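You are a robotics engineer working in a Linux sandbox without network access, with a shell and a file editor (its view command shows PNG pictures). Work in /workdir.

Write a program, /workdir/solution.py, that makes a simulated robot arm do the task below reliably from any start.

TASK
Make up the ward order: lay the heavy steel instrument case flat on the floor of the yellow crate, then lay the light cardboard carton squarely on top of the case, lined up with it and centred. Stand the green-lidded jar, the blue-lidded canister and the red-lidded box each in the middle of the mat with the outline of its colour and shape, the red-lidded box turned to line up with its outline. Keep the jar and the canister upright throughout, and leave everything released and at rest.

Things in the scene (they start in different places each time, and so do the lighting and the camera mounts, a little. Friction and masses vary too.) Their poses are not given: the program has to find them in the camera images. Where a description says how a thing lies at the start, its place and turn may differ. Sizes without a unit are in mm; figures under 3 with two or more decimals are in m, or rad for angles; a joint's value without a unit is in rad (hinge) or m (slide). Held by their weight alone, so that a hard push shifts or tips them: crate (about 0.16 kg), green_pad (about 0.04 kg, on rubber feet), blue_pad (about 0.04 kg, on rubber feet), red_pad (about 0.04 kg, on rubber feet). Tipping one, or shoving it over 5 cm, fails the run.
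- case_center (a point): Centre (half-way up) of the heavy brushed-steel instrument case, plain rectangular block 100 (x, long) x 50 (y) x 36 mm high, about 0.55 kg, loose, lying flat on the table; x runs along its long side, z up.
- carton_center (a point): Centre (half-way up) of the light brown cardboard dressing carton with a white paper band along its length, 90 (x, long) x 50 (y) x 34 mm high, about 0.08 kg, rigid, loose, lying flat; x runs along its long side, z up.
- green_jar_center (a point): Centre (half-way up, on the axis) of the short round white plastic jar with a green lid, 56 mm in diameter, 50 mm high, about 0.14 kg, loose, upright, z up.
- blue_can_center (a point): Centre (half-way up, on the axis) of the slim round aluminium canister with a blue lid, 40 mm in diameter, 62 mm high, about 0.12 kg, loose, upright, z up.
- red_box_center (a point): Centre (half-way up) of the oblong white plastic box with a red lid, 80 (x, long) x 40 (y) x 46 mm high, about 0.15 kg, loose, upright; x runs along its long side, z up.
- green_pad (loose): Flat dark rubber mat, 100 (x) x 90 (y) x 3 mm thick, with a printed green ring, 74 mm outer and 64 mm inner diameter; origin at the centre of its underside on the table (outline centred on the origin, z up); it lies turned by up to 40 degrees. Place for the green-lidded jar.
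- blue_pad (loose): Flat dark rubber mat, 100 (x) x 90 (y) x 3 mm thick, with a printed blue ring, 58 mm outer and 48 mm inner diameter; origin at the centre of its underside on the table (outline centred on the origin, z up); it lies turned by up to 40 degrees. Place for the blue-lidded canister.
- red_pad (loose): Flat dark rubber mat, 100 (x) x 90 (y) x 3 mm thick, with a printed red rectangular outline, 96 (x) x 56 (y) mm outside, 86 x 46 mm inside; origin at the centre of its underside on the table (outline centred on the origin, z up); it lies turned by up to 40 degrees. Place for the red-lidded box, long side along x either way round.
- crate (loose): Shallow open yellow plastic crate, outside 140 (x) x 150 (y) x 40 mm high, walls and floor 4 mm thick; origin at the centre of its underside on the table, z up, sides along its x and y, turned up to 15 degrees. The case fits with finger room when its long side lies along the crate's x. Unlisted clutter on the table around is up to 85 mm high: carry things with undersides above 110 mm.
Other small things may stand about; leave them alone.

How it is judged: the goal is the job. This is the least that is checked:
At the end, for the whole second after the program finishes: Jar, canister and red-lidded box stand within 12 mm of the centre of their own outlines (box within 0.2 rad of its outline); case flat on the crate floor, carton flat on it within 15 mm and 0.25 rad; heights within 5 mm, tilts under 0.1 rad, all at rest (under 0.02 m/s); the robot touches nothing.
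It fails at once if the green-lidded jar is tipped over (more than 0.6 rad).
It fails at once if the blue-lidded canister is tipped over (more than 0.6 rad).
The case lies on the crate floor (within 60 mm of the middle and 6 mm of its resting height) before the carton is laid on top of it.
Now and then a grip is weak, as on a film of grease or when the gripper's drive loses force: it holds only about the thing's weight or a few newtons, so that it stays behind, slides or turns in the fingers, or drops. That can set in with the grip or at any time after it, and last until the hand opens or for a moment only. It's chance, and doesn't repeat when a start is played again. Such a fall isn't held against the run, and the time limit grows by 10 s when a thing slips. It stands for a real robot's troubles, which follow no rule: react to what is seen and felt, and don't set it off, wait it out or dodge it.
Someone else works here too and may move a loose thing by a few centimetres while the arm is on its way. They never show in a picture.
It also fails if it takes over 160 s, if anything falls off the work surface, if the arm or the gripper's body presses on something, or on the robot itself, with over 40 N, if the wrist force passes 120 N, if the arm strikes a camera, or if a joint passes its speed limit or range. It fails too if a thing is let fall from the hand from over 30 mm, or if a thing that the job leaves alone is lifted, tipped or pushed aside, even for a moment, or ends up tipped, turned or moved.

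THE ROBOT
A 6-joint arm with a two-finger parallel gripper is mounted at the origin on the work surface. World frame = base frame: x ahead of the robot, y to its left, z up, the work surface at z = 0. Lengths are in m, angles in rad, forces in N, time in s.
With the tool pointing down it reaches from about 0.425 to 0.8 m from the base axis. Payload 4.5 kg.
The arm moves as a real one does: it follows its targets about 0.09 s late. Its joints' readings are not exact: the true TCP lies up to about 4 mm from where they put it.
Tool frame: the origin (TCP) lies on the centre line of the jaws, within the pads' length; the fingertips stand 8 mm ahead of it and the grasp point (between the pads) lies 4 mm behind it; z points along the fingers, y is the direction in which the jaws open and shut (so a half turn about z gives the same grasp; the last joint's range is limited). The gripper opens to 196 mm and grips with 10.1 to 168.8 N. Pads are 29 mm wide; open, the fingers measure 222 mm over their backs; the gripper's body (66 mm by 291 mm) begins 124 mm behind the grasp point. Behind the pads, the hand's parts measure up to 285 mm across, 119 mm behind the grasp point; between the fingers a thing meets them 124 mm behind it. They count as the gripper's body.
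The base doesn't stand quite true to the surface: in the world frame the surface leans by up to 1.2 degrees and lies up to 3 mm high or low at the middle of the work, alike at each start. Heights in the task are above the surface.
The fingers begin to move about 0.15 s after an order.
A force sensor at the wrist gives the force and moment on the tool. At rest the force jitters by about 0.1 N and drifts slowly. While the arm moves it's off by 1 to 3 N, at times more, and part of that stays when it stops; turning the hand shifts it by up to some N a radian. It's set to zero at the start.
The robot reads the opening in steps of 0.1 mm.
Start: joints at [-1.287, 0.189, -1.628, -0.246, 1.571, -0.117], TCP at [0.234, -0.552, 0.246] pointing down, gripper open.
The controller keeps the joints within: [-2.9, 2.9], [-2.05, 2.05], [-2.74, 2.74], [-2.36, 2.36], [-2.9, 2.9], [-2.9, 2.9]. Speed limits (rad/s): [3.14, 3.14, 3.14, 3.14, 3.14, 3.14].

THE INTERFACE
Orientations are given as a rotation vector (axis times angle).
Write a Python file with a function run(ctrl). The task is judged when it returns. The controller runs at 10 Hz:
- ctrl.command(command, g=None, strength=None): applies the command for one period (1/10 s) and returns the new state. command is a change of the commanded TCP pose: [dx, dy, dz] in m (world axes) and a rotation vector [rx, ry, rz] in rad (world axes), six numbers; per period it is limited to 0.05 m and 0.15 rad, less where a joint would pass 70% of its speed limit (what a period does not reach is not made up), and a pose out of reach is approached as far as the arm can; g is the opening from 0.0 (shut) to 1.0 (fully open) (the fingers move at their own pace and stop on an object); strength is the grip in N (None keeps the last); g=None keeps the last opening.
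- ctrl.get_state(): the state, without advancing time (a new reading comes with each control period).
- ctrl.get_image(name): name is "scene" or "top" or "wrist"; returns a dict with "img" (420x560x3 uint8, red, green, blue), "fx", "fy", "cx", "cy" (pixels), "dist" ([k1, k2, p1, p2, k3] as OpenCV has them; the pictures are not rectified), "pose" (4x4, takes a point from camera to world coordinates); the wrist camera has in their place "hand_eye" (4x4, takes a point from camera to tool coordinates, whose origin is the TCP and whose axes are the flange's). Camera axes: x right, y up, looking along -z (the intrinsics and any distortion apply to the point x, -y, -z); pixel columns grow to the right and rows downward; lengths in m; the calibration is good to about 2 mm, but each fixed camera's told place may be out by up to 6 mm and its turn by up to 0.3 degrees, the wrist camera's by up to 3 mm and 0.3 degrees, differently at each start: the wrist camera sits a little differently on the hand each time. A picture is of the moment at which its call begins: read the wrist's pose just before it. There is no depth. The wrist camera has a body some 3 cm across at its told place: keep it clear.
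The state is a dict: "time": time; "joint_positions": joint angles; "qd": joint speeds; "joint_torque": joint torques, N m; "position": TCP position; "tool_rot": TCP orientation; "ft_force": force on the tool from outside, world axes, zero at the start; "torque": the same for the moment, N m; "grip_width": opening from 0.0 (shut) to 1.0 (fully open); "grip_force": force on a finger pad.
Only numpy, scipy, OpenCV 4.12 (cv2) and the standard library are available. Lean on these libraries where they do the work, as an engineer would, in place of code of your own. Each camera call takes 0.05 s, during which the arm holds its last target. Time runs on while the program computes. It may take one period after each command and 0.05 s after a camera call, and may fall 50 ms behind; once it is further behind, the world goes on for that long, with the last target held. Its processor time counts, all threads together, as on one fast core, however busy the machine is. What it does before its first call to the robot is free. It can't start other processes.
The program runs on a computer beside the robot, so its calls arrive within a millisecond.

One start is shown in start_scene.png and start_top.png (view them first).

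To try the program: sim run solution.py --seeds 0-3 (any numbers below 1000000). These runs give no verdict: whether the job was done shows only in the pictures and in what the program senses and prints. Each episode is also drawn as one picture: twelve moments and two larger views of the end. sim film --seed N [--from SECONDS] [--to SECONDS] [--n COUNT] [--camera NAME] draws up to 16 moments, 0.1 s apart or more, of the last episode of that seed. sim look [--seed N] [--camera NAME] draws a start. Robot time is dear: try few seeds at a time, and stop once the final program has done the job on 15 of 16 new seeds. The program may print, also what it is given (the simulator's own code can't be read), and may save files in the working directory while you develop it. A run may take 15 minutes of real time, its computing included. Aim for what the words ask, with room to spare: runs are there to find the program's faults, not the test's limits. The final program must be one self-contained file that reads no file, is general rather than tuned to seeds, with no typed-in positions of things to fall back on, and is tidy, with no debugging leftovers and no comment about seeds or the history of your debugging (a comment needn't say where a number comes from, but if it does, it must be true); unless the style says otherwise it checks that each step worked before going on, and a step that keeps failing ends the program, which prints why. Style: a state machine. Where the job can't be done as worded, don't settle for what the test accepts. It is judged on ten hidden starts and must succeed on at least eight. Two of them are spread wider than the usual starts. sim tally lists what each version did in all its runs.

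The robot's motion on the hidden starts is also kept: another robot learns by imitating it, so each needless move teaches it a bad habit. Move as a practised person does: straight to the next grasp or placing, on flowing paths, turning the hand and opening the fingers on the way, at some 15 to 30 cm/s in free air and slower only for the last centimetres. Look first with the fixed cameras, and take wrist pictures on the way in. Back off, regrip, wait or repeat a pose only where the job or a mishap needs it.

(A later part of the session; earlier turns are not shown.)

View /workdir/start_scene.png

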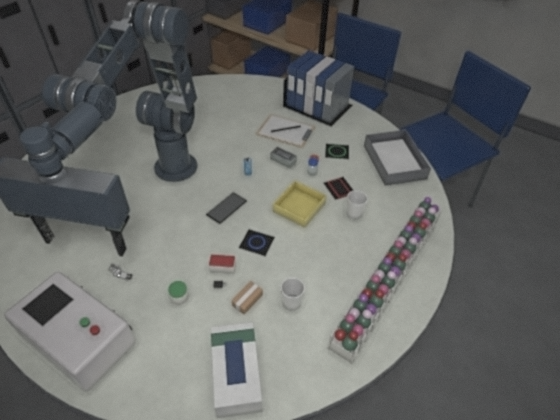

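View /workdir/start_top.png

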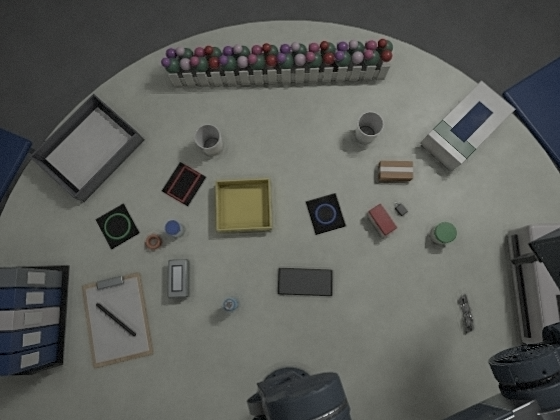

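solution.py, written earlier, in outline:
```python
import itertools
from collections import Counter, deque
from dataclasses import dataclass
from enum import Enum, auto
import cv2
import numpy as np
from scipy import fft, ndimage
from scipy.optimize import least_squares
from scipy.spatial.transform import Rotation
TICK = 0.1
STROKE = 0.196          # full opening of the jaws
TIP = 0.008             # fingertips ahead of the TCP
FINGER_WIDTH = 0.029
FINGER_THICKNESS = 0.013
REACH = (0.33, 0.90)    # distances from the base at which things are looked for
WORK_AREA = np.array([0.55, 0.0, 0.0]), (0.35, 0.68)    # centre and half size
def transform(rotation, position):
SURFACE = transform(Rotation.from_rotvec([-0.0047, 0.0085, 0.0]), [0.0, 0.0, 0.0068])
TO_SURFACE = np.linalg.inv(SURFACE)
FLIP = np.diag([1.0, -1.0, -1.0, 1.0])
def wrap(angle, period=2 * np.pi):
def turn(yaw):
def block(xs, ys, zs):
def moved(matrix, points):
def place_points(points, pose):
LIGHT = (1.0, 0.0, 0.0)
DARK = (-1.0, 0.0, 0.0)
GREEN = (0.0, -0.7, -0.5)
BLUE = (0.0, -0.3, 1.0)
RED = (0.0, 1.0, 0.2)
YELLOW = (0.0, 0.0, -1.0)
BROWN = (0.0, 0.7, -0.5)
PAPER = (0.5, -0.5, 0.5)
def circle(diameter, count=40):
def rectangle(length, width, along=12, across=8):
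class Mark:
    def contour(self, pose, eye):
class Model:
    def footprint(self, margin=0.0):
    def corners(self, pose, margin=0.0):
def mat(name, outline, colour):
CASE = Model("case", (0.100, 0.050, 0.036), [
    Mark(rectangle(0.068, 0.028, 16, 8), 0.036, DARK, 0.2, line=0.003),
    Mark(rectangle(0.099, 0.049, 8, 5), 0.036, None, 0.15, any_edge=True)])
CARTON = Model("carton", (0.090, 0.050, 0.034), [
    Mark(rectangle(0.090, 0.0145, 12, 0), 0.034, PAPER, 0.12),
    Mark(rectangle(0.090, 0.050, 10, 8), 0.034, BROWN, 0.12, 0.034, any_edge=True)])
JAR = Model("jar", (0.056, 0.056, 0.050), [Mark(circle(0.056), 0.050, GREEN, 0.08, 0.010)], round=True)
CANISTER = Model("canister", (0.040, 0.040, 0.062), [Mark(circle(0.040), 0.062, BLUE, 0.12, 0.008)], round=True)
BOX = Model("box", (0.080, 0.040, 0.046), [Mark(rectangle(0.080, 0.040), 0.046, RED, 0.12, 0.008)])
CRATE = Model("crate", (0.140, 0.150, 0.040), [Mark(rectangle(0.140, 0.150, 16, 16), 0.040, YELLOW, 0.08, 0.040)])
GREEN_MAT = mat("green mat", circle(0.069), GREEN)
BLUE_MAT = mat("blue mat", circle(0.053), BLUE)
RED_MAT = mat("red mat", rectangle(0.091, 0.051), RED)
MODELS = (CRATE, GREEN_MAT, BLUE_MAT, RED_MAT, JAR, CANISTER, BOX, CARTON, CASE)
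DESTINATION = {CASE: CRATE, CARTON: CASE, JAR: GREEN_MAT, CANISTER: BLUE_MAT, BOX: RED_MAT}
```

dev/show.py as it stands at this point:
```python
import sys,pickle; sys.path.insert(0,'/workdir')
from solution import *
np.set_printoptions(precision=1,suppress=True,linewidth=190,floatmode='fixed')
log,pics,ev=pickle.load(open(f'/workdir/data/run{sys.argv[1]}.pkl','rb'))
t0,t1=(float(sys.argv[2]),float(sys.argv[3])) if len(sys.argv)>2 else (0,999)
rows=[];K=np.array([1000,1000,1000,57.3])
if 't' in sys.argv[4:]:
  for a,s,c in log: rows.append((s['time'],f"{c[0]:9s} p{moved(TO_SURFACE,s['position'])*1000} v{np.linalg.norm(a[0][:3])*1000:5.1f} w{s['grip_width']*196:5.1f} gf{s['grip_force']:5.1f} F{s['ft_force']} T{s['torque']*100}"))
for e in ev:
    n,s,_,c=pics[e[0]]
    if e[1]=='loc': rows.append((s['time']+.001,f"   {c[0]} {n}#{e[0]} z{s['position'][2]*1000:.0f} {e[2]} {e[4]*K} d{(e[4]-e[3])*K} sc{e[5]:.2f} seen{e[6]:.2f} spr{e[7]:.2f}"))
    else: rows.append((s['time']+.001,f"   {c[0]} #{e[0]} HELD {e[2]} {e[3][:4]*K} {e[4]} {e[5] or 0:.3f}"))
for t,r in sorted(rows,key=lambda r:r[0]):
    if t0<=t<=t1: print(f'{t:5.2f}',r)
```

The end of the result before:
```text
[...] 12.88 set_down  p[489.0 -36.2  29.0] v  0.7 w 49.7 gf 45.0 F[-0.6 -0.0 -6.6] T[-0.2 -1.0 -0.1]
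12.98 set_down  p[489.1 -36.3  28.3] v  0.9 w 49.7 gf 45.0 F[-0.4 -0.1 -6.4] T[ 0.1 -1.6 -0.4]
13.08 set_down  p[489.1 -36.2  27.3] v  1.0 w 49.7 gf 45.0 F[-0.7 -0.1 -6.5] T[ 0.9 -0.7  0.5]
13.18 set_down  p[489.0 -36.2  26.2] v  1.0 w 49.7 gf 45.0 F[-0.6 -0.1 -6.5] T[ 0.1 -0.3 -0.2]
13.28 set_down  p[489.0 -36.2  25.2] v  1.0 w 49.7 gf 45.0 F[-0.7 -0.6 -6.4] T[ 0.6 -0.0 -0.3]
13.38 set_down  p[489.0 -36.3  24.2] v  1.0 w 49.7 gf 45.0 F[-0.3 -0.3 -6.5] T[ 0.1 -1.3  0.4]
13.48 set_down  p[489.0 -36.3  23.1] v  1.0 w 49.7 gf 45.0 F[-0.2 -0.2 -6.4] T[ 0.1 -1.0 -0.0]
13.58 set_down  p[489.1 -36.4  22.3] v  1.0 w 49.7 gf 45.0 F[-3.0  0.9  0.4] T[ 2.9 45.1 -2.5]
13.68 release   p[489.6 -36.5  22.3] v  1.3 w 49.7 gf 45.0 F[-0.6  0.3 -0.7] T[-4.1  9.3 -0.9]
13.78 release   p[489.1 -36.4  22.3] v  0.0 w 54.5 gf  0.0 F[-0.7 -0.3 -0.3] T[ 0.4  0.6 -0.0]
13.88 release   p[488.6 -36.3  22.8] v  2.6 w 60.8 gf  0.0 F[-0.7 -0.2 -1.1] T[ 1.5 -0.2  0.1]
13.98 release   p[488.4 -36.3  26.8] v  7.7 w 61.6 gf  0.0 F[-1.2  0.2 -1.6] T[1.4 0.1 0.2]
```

View /workdir/pics/film_27_3.png

```bash
cd /workdir; python3 dev/show.py 3 13.9 99; python3 dev/show.py 4 | grep -e HELD -e release; cat > dev/pic.py <<'E'
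import sys,pickle; sys.path.insert(0,'/workdir')
from solution import *
log,pics,ev=pickle.load(open(f'/workdir/data/run{sys.argv[1]}.pkl','rb'))
M={m.name:m for m in MODELS}; out=[]
for k in map(int,sys.argv[2:]):
    n,s,shot,c=pics[k]
    fr=TO_SURFACE@transform(Rotation.from_rotvec(s['tool_rot']),s['position'])@FLIP
    v=View(shot,fr@FLIP@shot['hand_eye'] if n=='wrist' else TO_SURFACE@shot['pose']); im=shot['img'].copy()
    for e in ev:
        if e[0]!=k: continue
        if e[1]=='loc':
            cl=np.unpackbits(e[8]).reshape(420,560); im[cv2.morphologyEx(cl,cv2.MORPH_GRADIENT,np.ones((2,2)))>0]=(0,255,255)
            for mk in M[e[2]].marks:
                for p in v.project(mk.contour(e[4],v.eye)[0]): cv2.circle(im,tuple(p.round().astype(int)),1,(255,0,255),-1)
        else:
            h=View(shot,FLIP@shot['hand_eye'])
            for mk in M[e[2]].marks:
                for p in h.project(mk.contour(e[3],h.eye)[0]): cv2.circle(im,tuple(p.round().astype(int)),1,(255,255,0),-1)
    cv2.putText(im,f'{k} {s["time"]:.1f} {c[0]}',(5,15),0,.5,(255,255,0)); out.append(im[:330] if n=='wrist' else im[30:360])
while len(out)%3: out.append(out[0]*0)
cv2.imwrite('/workdir/pics/a.png',np.vstack([np.hstack(out[i:i+3]) for i in range(0,len(out),3)])[...,::-1])
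E
python3 dev/pic.py 3 4 5 8 10 18 19 22 23 24
```

View /workdir/pics/a.png

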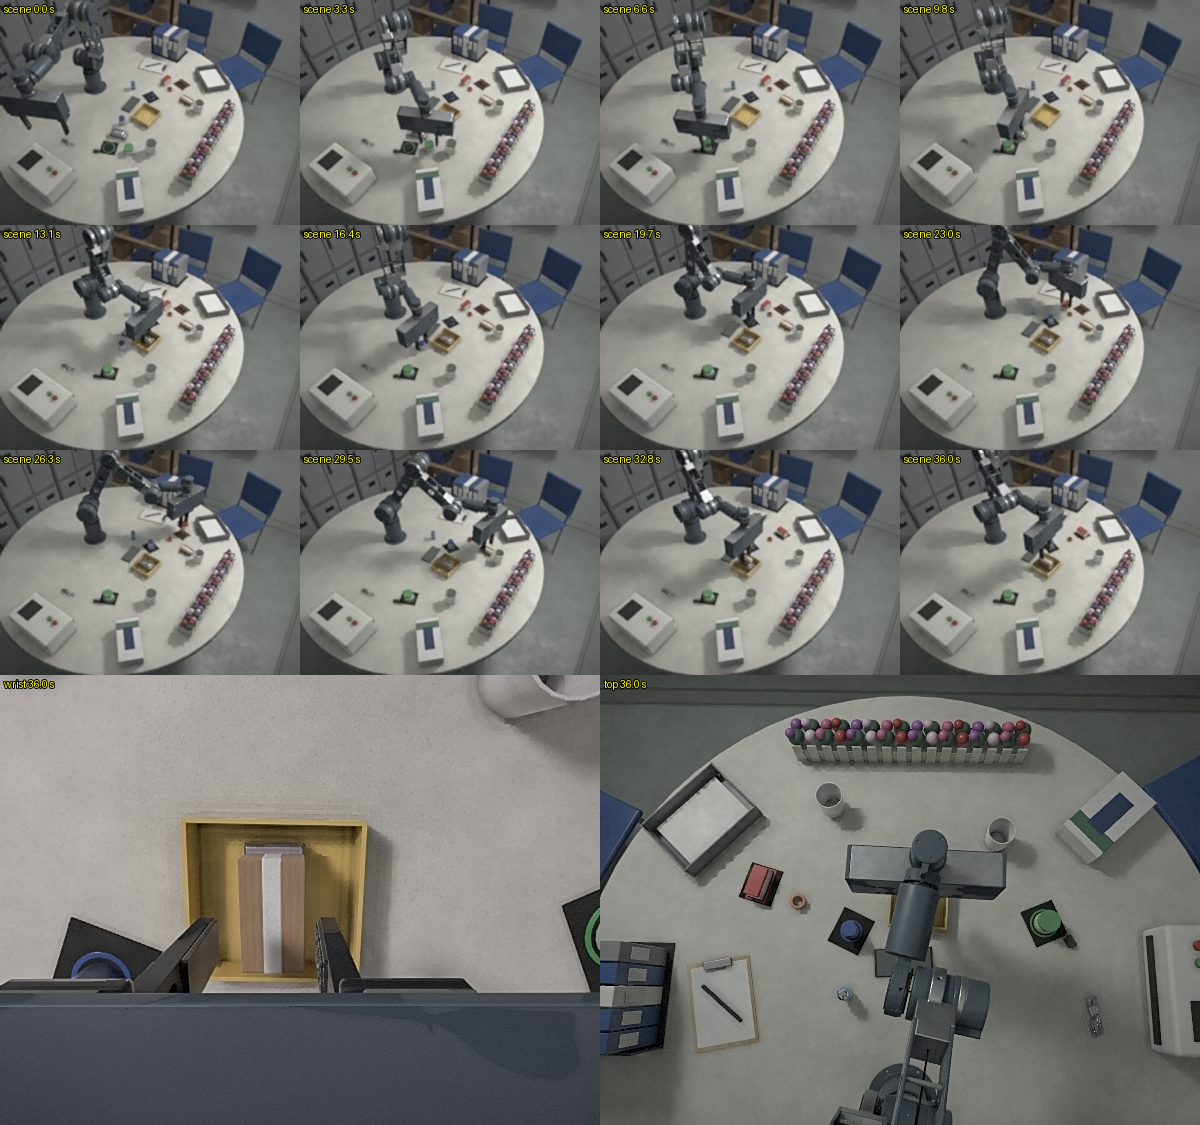

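```text
14.28    release wrist#24 z77 case [489.2 -36.3   4.0  -3.4] d[ 0.3 -0.1 -0.0  0.5] sc0.88 seen0.93 spr0.22
14.28    release wrist#24 z77 crate [488.8 -36.0   0.0  -4.0] d[ 0.1 -0.0  0.0 -0.1] sc0.99 seen0.58 spr0.25
14.53    approach wrist#25 z115 canister [ 453.8 -128.2   -0.0    0.0] d[60.0 42.0  0.0  0.0] sc0.00 seen0.50 sprinf
14.78    approach wrist#26 z132 canister [ 449.8 -116.2   -0.0    0.0] d[56.0 54.0  0.0  0.0] sc0.00 seen0.07 sprinf
15.03    approach wrist#27 z134 canister [ 448.7 -130.6   -0.0    0.0] d[55.0 39.6  0.0 -0.0] sc0.16 seen0.90 spr1.43
15.28    approach wrist#28 z135 canister [ 390.6 -168.9   -0.0   -0.0] d[-3.1  1.3 -0.0 -0.0] sc0.89 seen0.68 spr0.31
15.28    approach wrist#28 z135 crate [490.7 -35.9   0.0  -4.1] d[ 1.8  0.1  0.0 -0.1] sc0.99 seen0.95 spr0.19
15.63    approach wrist#29 z121 canister [ 391.6 -168.3   -0.0    0.0] d[ 0.9  0.6 -0.0  0.0] sc0.80 seen1.00 spr0.27
16.68    grip #30 HELD canister [ -0.2   0.4 -32.4   3.5] False 0.000
17.23    carry #31 HELD canister [ -0.2   0.4 -32.4   3.5] False 0.000
17.78    carry #32 HELD canister [ -0.2   0.4 -32.4   3.5] False 0.000
18.13    carry #33 HELD canister [ -0.2   0.4 -32.4   3.5] False 0.000
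18.13    carry wrist#33 z157 blue mat [412.1 139.7  -0.0 -25.8] d[ 0.2  1.8 -0.0 -1.3] sc1.00 seen0.94 spr0.17
18.48    carry #34 HELD canister [ -0.2   0.4 -32.4   3.5] False 0.000
18.48    carry wrist#34 z157 blue mat [411.5 139.2  -0.0 -25.8] d[-0.7 -0.5 -0.0 -0.1] sc0.99 seen0.72 spr0.21
18.83    carry #35 HELD canister [ -0.2   0.4 -32.4   3.5] False 0.000
18.83    carry wrist#35 z144 blue mat [410.9 138.7  -0.0 -25.6] d[-0.6 -0.5 -0.0  0.2] sc1.00 seen0.54 spr0.23
19.18    carry #36 HELD canister [ -0.2   0.4 -32.4   3.5] False 0.000
19.18    carry wrist#36 z85 blue mat [410.9 138.5  -0.0 -25.6] d[ 0.0 -0.2 -0.0 -0.0] sc1.00 seen0.44 spr0.27
20.93    release wrist#37 z89 canister [411.2 138.2   3.0   0.0] d[-0.6 -0.4 -0.0  0.0] sc0.85 seen0.85 spr0.30
20.93    release wrist#37 z89 blue mat [411.5 138.4  -0.0 -25.3] d[ 0.6 -0.1 -0.0  0.3] sc1.00 seen0.29 spr0.33
21.48    approach wrist#38 z133 box [420.8 333.7  -0.0  82.0] d[ 2.2 -0.1 -0.0 -1.1] sc0.86 seen1.00 spr0.30
21.83    approach wrist#39 z133 box [420.4 334.2  -0.0  82.0] d[-0.4  0.5 -0.0  0.1] sc0.98 seen1.00 spr0.25
22.18    approach wrist#40 z133 box [419.8 334.3  -0.0  82.4] d[-0.7  0.1 -0.0  0.4] sc0.99 seen1.00 spr0.25
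22.53    approach wrist#41 z119 box [419.5 334.2  -0.0  82.3] d[-0.3 -0.1 -0.0 -0.1] sc0.99 seen1.00 spr0.25
23.58    grip #42 HELD box [  0.6  -0.4 -22.6   0.3] True 0.985
23.93    carry #43 HELD box [  0.5  -0.4 -22.7   0.3] True 0.985
23.93    carry wrist#43 z37 red mat [534.2 383.2  -0.0 -17.1] d[ 1.6 -1.2  0.0 -0.8] sc0.99 seen1.00 spr0.18
24.28    carry #44 HELD box [  0.3  -0.3 -23.7   0.1] True 0.985
24.28    carry wrist#44 z97 red mat [534.0 383.0  -0.0 -17.1] d[-0.1 -0.2 -0.0  0.0] sc1.00 seen1.00 spr0.18
24.63    carry #45 HELD box [  0.3  -0.4 -23.9   0.3] True 0.985
24.63    carry wrist#45 z142 red mat [533.8 383.0  -0.0 -17.1] d[-0.3 -0.0 -0.0 -0.0] sc0.99 seen1.00 spr0.18
24.98    carry #46 HELD box [  0.5  -0.5 -24.0   0.7] True 0.985
24.98    carry wrist#46 z148 red mat [533.6 383.2  -0.0 -17.1] d[-0.2  0.2 -0.0 -0.0] sc1.00 seen0.97 spr0.18
25.33    carry #47 HELD box [  0.8   0.0 -24.1  -0.2] True 0.985
25.33    carry wrist#47 z148 red mat [533.3 383.6  -0.0 -17.2] d[-0.3  0.4 -0.0 -0.1] sc1.00 seen0.78 spr0.21
25.68    carry #48 HELD box [  0.7  -0.2 -23.5   0.2] True 0.985
25.68    carry wrist#48 z147 red mat [533.0 383.9  -0.0 -17.1] d[-0.3  0.3 -0.0  0.1] sc1.00 seen0.60 spr0.24
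26.03    carry #49 HELD box [ 3.7 -3.1 -5.5 -0.5] True 0.985
26.03    carry wrist#49 z133 red mat [532.7 384.2  -0.0 -17.1] d[-0.3  0.3  0.0  0.0] sc1.00 seen0.39 spr0.29
26.38    carry #50 HELD box [  0.4   0.0 -23.1   0.0] True 0.985
26.38    carry wrist#50 z74 red mat [532.7 384.3  -0.0 -17.2] d[ 0.1  0.1  0.0 -0.1] sc1.00 seen0.35 spr0.33
28.03    release wrist#51 z77 box [533.1 385.5   3.0 -17.2] d[-0.1  1.0  0.0 -0.0] sc0.98 seen0.78 spr0.35
28.03    release wrist#51 z77 red mat [533.3 384.4  -0.0 -17.2] d[0.5 0.1 0.0 0.0] sc1.00 seen0.22 spr0.35
28.48    approach wrist#52 z130 carton [648.8 235.4  -0.0  -8.5] d[-0.4 -1.6 -0.0 -0.9] sc0.98 seen1.00 spr0.25
28.83    approach wrist#53 z132 carton [649.2 236.1  -0.0  -8.4] d[ 0.5  0.7 -0.0  0.1] sc0.99 seen1.00 spr0.25
29.18    approach wrist#54 z114 carton [649.6 236.6  -0.0  -8.4] d[ 0.3  0.5 -0.0 -0.0] sc0.96 seen1.00 spr0.26
29.53    approach wrist#55 z55 carton [649.6 236.5  -0.0  -8.3] d[-0.0 -0.0 -0.0  0.1] sc0.96 seen0.87 spr0.36
30.28    grip #56 HELD carton [  0.7   0.1 -18.5  -0.2] True 0.980
30.83    carry #57 HELD carton [  0.4   0.3 -19.6  -0.1] True 0.980
31.38    carry #58 HELD carton [  0.4   0.3 -20.2  -0.1] True 0.980
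31.73    carry #59 HELD carton [  0.3   0.3 -20.4  -0.1] True 0.980
31.73    carry wrist#59 z143 case [486.9 -36.7   4.0  -3.0] d[-2.3 -0.5 -0.0  0.4] sc0.91 seen0.30 spr0.38
32.08    carry #60 HELD carton [  0.3   0.4 -20.4  -0.1] True 0.980
32.08    carry wrist#60 z145 case [487.7 -36.5   4.0  -3.0] d[ 0.8  0.2 -0.0 -0.0] sc0.95 seen0.61 spr0.28
32.43    carry #61 HELD carton [  0.8   0.3 -19.2  -0.2] True 0.980
32.43    carry wrist#61 z139 case [519.9 -36.7   4.0  -3.8] d[32.2 -0.2 -0.0 -0.8] sc0.49 seen0.36 spr0.48
34.28    release wrist#62 z92 carton [487.3 -36.7  40.0  -2.9] d[-1.4 -0.0 -0.0  0.2] sc0.95 seen0.80 spr0.36
 4.53    grip #6 HELD canister [ -0.3  -0.2 -32.5  67.0] False 0.000
 5.08    carry #7 HELD canister [ -0.3  -0.2 -32.5  67.0] False 0.000
 5.63    carry #8 HELD canister [ -0.3  -0.2 -32.5  67.0] False 0.000
 6.08    carry #9 HELD canister [ -0.3  -0.2 -32.5  67.0] False 0.000
 6.43    carry #10 HELD canister [ -0.3  -0.2 -32.5  67.0] False 0.000
 6.78    carry #11 HELD canister [ -0.3  -0.2 -32.5  67.0] False 0.000
 7.13    carry #12 HELD canister [ -0.3  -0.2 -32.5  67.0] False 0.000
 7.48    carry #13 HELD canister [ -0.3  -0.2 -32.5  67.0] False 0.000
 9.13    release wrist#14 z89 canister [458.1 117.3   3.0  10.0] d[-0.8 -0.3 -0.0  0.0] sc0.83 seen0.85 spr0.28
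 9.13    release wrist#14 z89 blue mat [458.6 117.8  -0.0  11.0] d[-0.1  0.1 -0.0  0.3] sc0.82 seen0.28 spr0.37
11.13    grip #18 HELD box [  1.1  -0.6 -22.6  -0.1] True 0.965
11.68    carry #19 HELD box [  0.7  -0.5 -23.2  -0.3] True 0.965
12.23    carry #20 HELD box [  0.6  -1.0 -23.5   0.6] True 0.965
12.78    carry #21 HELD box [  0.6  -1.1 -23.3   0.9] True 0.965
13.33    carry #22 HELD box [  0.4  -0.7 -23.8   0.1] True 0.965
13.68    carry #23 HELD box [  0.4  -0.8 -23.7   0.4] True 0.965
14.03    carry #24 HELD box [ -1.2   0.9 -31.3  -0.1] True 0.965
14.38    carry #25 HELD box [  0.3  -0.5 -24.8   0.4] True 0.965
16.33    release wrist#26 z81 box [ 577.3 -341.3    3.0   34.1] d[-0.7  0.1  0.0  0.8] sc0.98 seen0.60 spr0.37
16.33    release wrist#26 z81 red mat [ 578.5 -340.9   -0.0   32.4] d[ 0.6  0.4 -0.0 -1.0] sc0.94 seen0.24 spr0.37
18.33    grip #30 HELD jar [  0.1   0.4 -24.5 -33.0] False 0.000
18.88    carry #31 HELD jar [  0.1   0.4 -24.5 -33.0] False 0.000
19.43    carry #32 HELD jar [  0.1   0.4 -24.5 -33.0] False 0.000
19.98    carry #33 HELD jar [  0.1   0.4 -24.5 -33.0] False 0.000
20.53    carry #34 HELD jar [  0.1   0.4 -24.5 -33.0] False 0.000
21.08    carry #35 HELD jar [  0.1   0.4 -24.5 -33.0] False 0.000
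21.53    carry #36 HELD jar [  0.1   0.4 -24.5 -33.0] False 0.000
21.88    carry #37 HELD jar [  0.1   0.4 -24.5 -33.0] False 0.000
22.23    carry #38 HELD jar [  0.1   0.4 -24.5 -33.0] False 0.000
22.58    carry #39 HELD jar [  0.1   0.4 -24.5 -33.0] False 0.000
24.33    release wrist#40 z80 jar [358.8 316.6   3.0  -0.0] d[ 0.6 -1.1 -0.0  0.0] sc0.63 seen0.90 spr0.31
24.33    release wrist#40 z80 green mat [357.9 318.0  -0.0  35.8] d[ 0.3  0.5 -0.0 -0.0] sc0.71 seen0.28 spr0.42
26.58    grip #45 HELD case [  1.6  -0.4 -18.5   0.3] True 0.963
27.13    carry #46 HELD case [  1.7  -0.5 -17.8   0.1] True 0.963
27.68    carry #47 HELD case [  1.7  -0.5 -17.9   0.2] True 0.963
28.23    carry #48 HELD case [  1.4  -0.5 -19.1   0.3] True 0.963
28.58    carry #49 HELD case [  1.5  -0.4 -19.1   0.1] True 0.963
28.93    carry #50 HELD case [  1.0  -0.3 -20.7  -0.0] True 0.963
29.28    carry #51 HELD case [  0.9  -0.3 -20.7   0.0] True 0.963
31.33    release wrist#52 z75 case [692.7 -29.4   4.0 -12.8] d[-1.2 -0.4 -0.0 -0.0] sc0.64 seen0.93 spr0.29
31.33    release wrist#52 z75 crate [692.7 -28.5  -0.0 -12.7] d[-0.2  0.2 -0.0  0.1] sc0.95 seen0.58 spr0.25
33.88    grip #57 HELD carton [  0.5  -0.5 -18.7 179.8] True 0.976
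34.43    carry #58 HELD carton [  0.4  -0.5 -19.2 179.8] True 0.976
34.98    carry #59 HELD carton [  0.2  -0.5 -19.9 180.0] True 0.976
35.33    carry #60 HELD carton [  0.2  -0.5 -20.1 180.1] True 0.976
35.68    carry #61 HELD carton [  0.4  -0.5 -20.2 179.9] True 0.976
36.03    carry #62 HELD carton [  0.7  -0.5 -18.9 179.9] True 0.976
37.78    release wrist#63 z89 carton [691.1 -30.1  40.0 167.8] d[-1.1  0.0 -0.0  0.4] sc0.93 seen0.72 spr0.38
```

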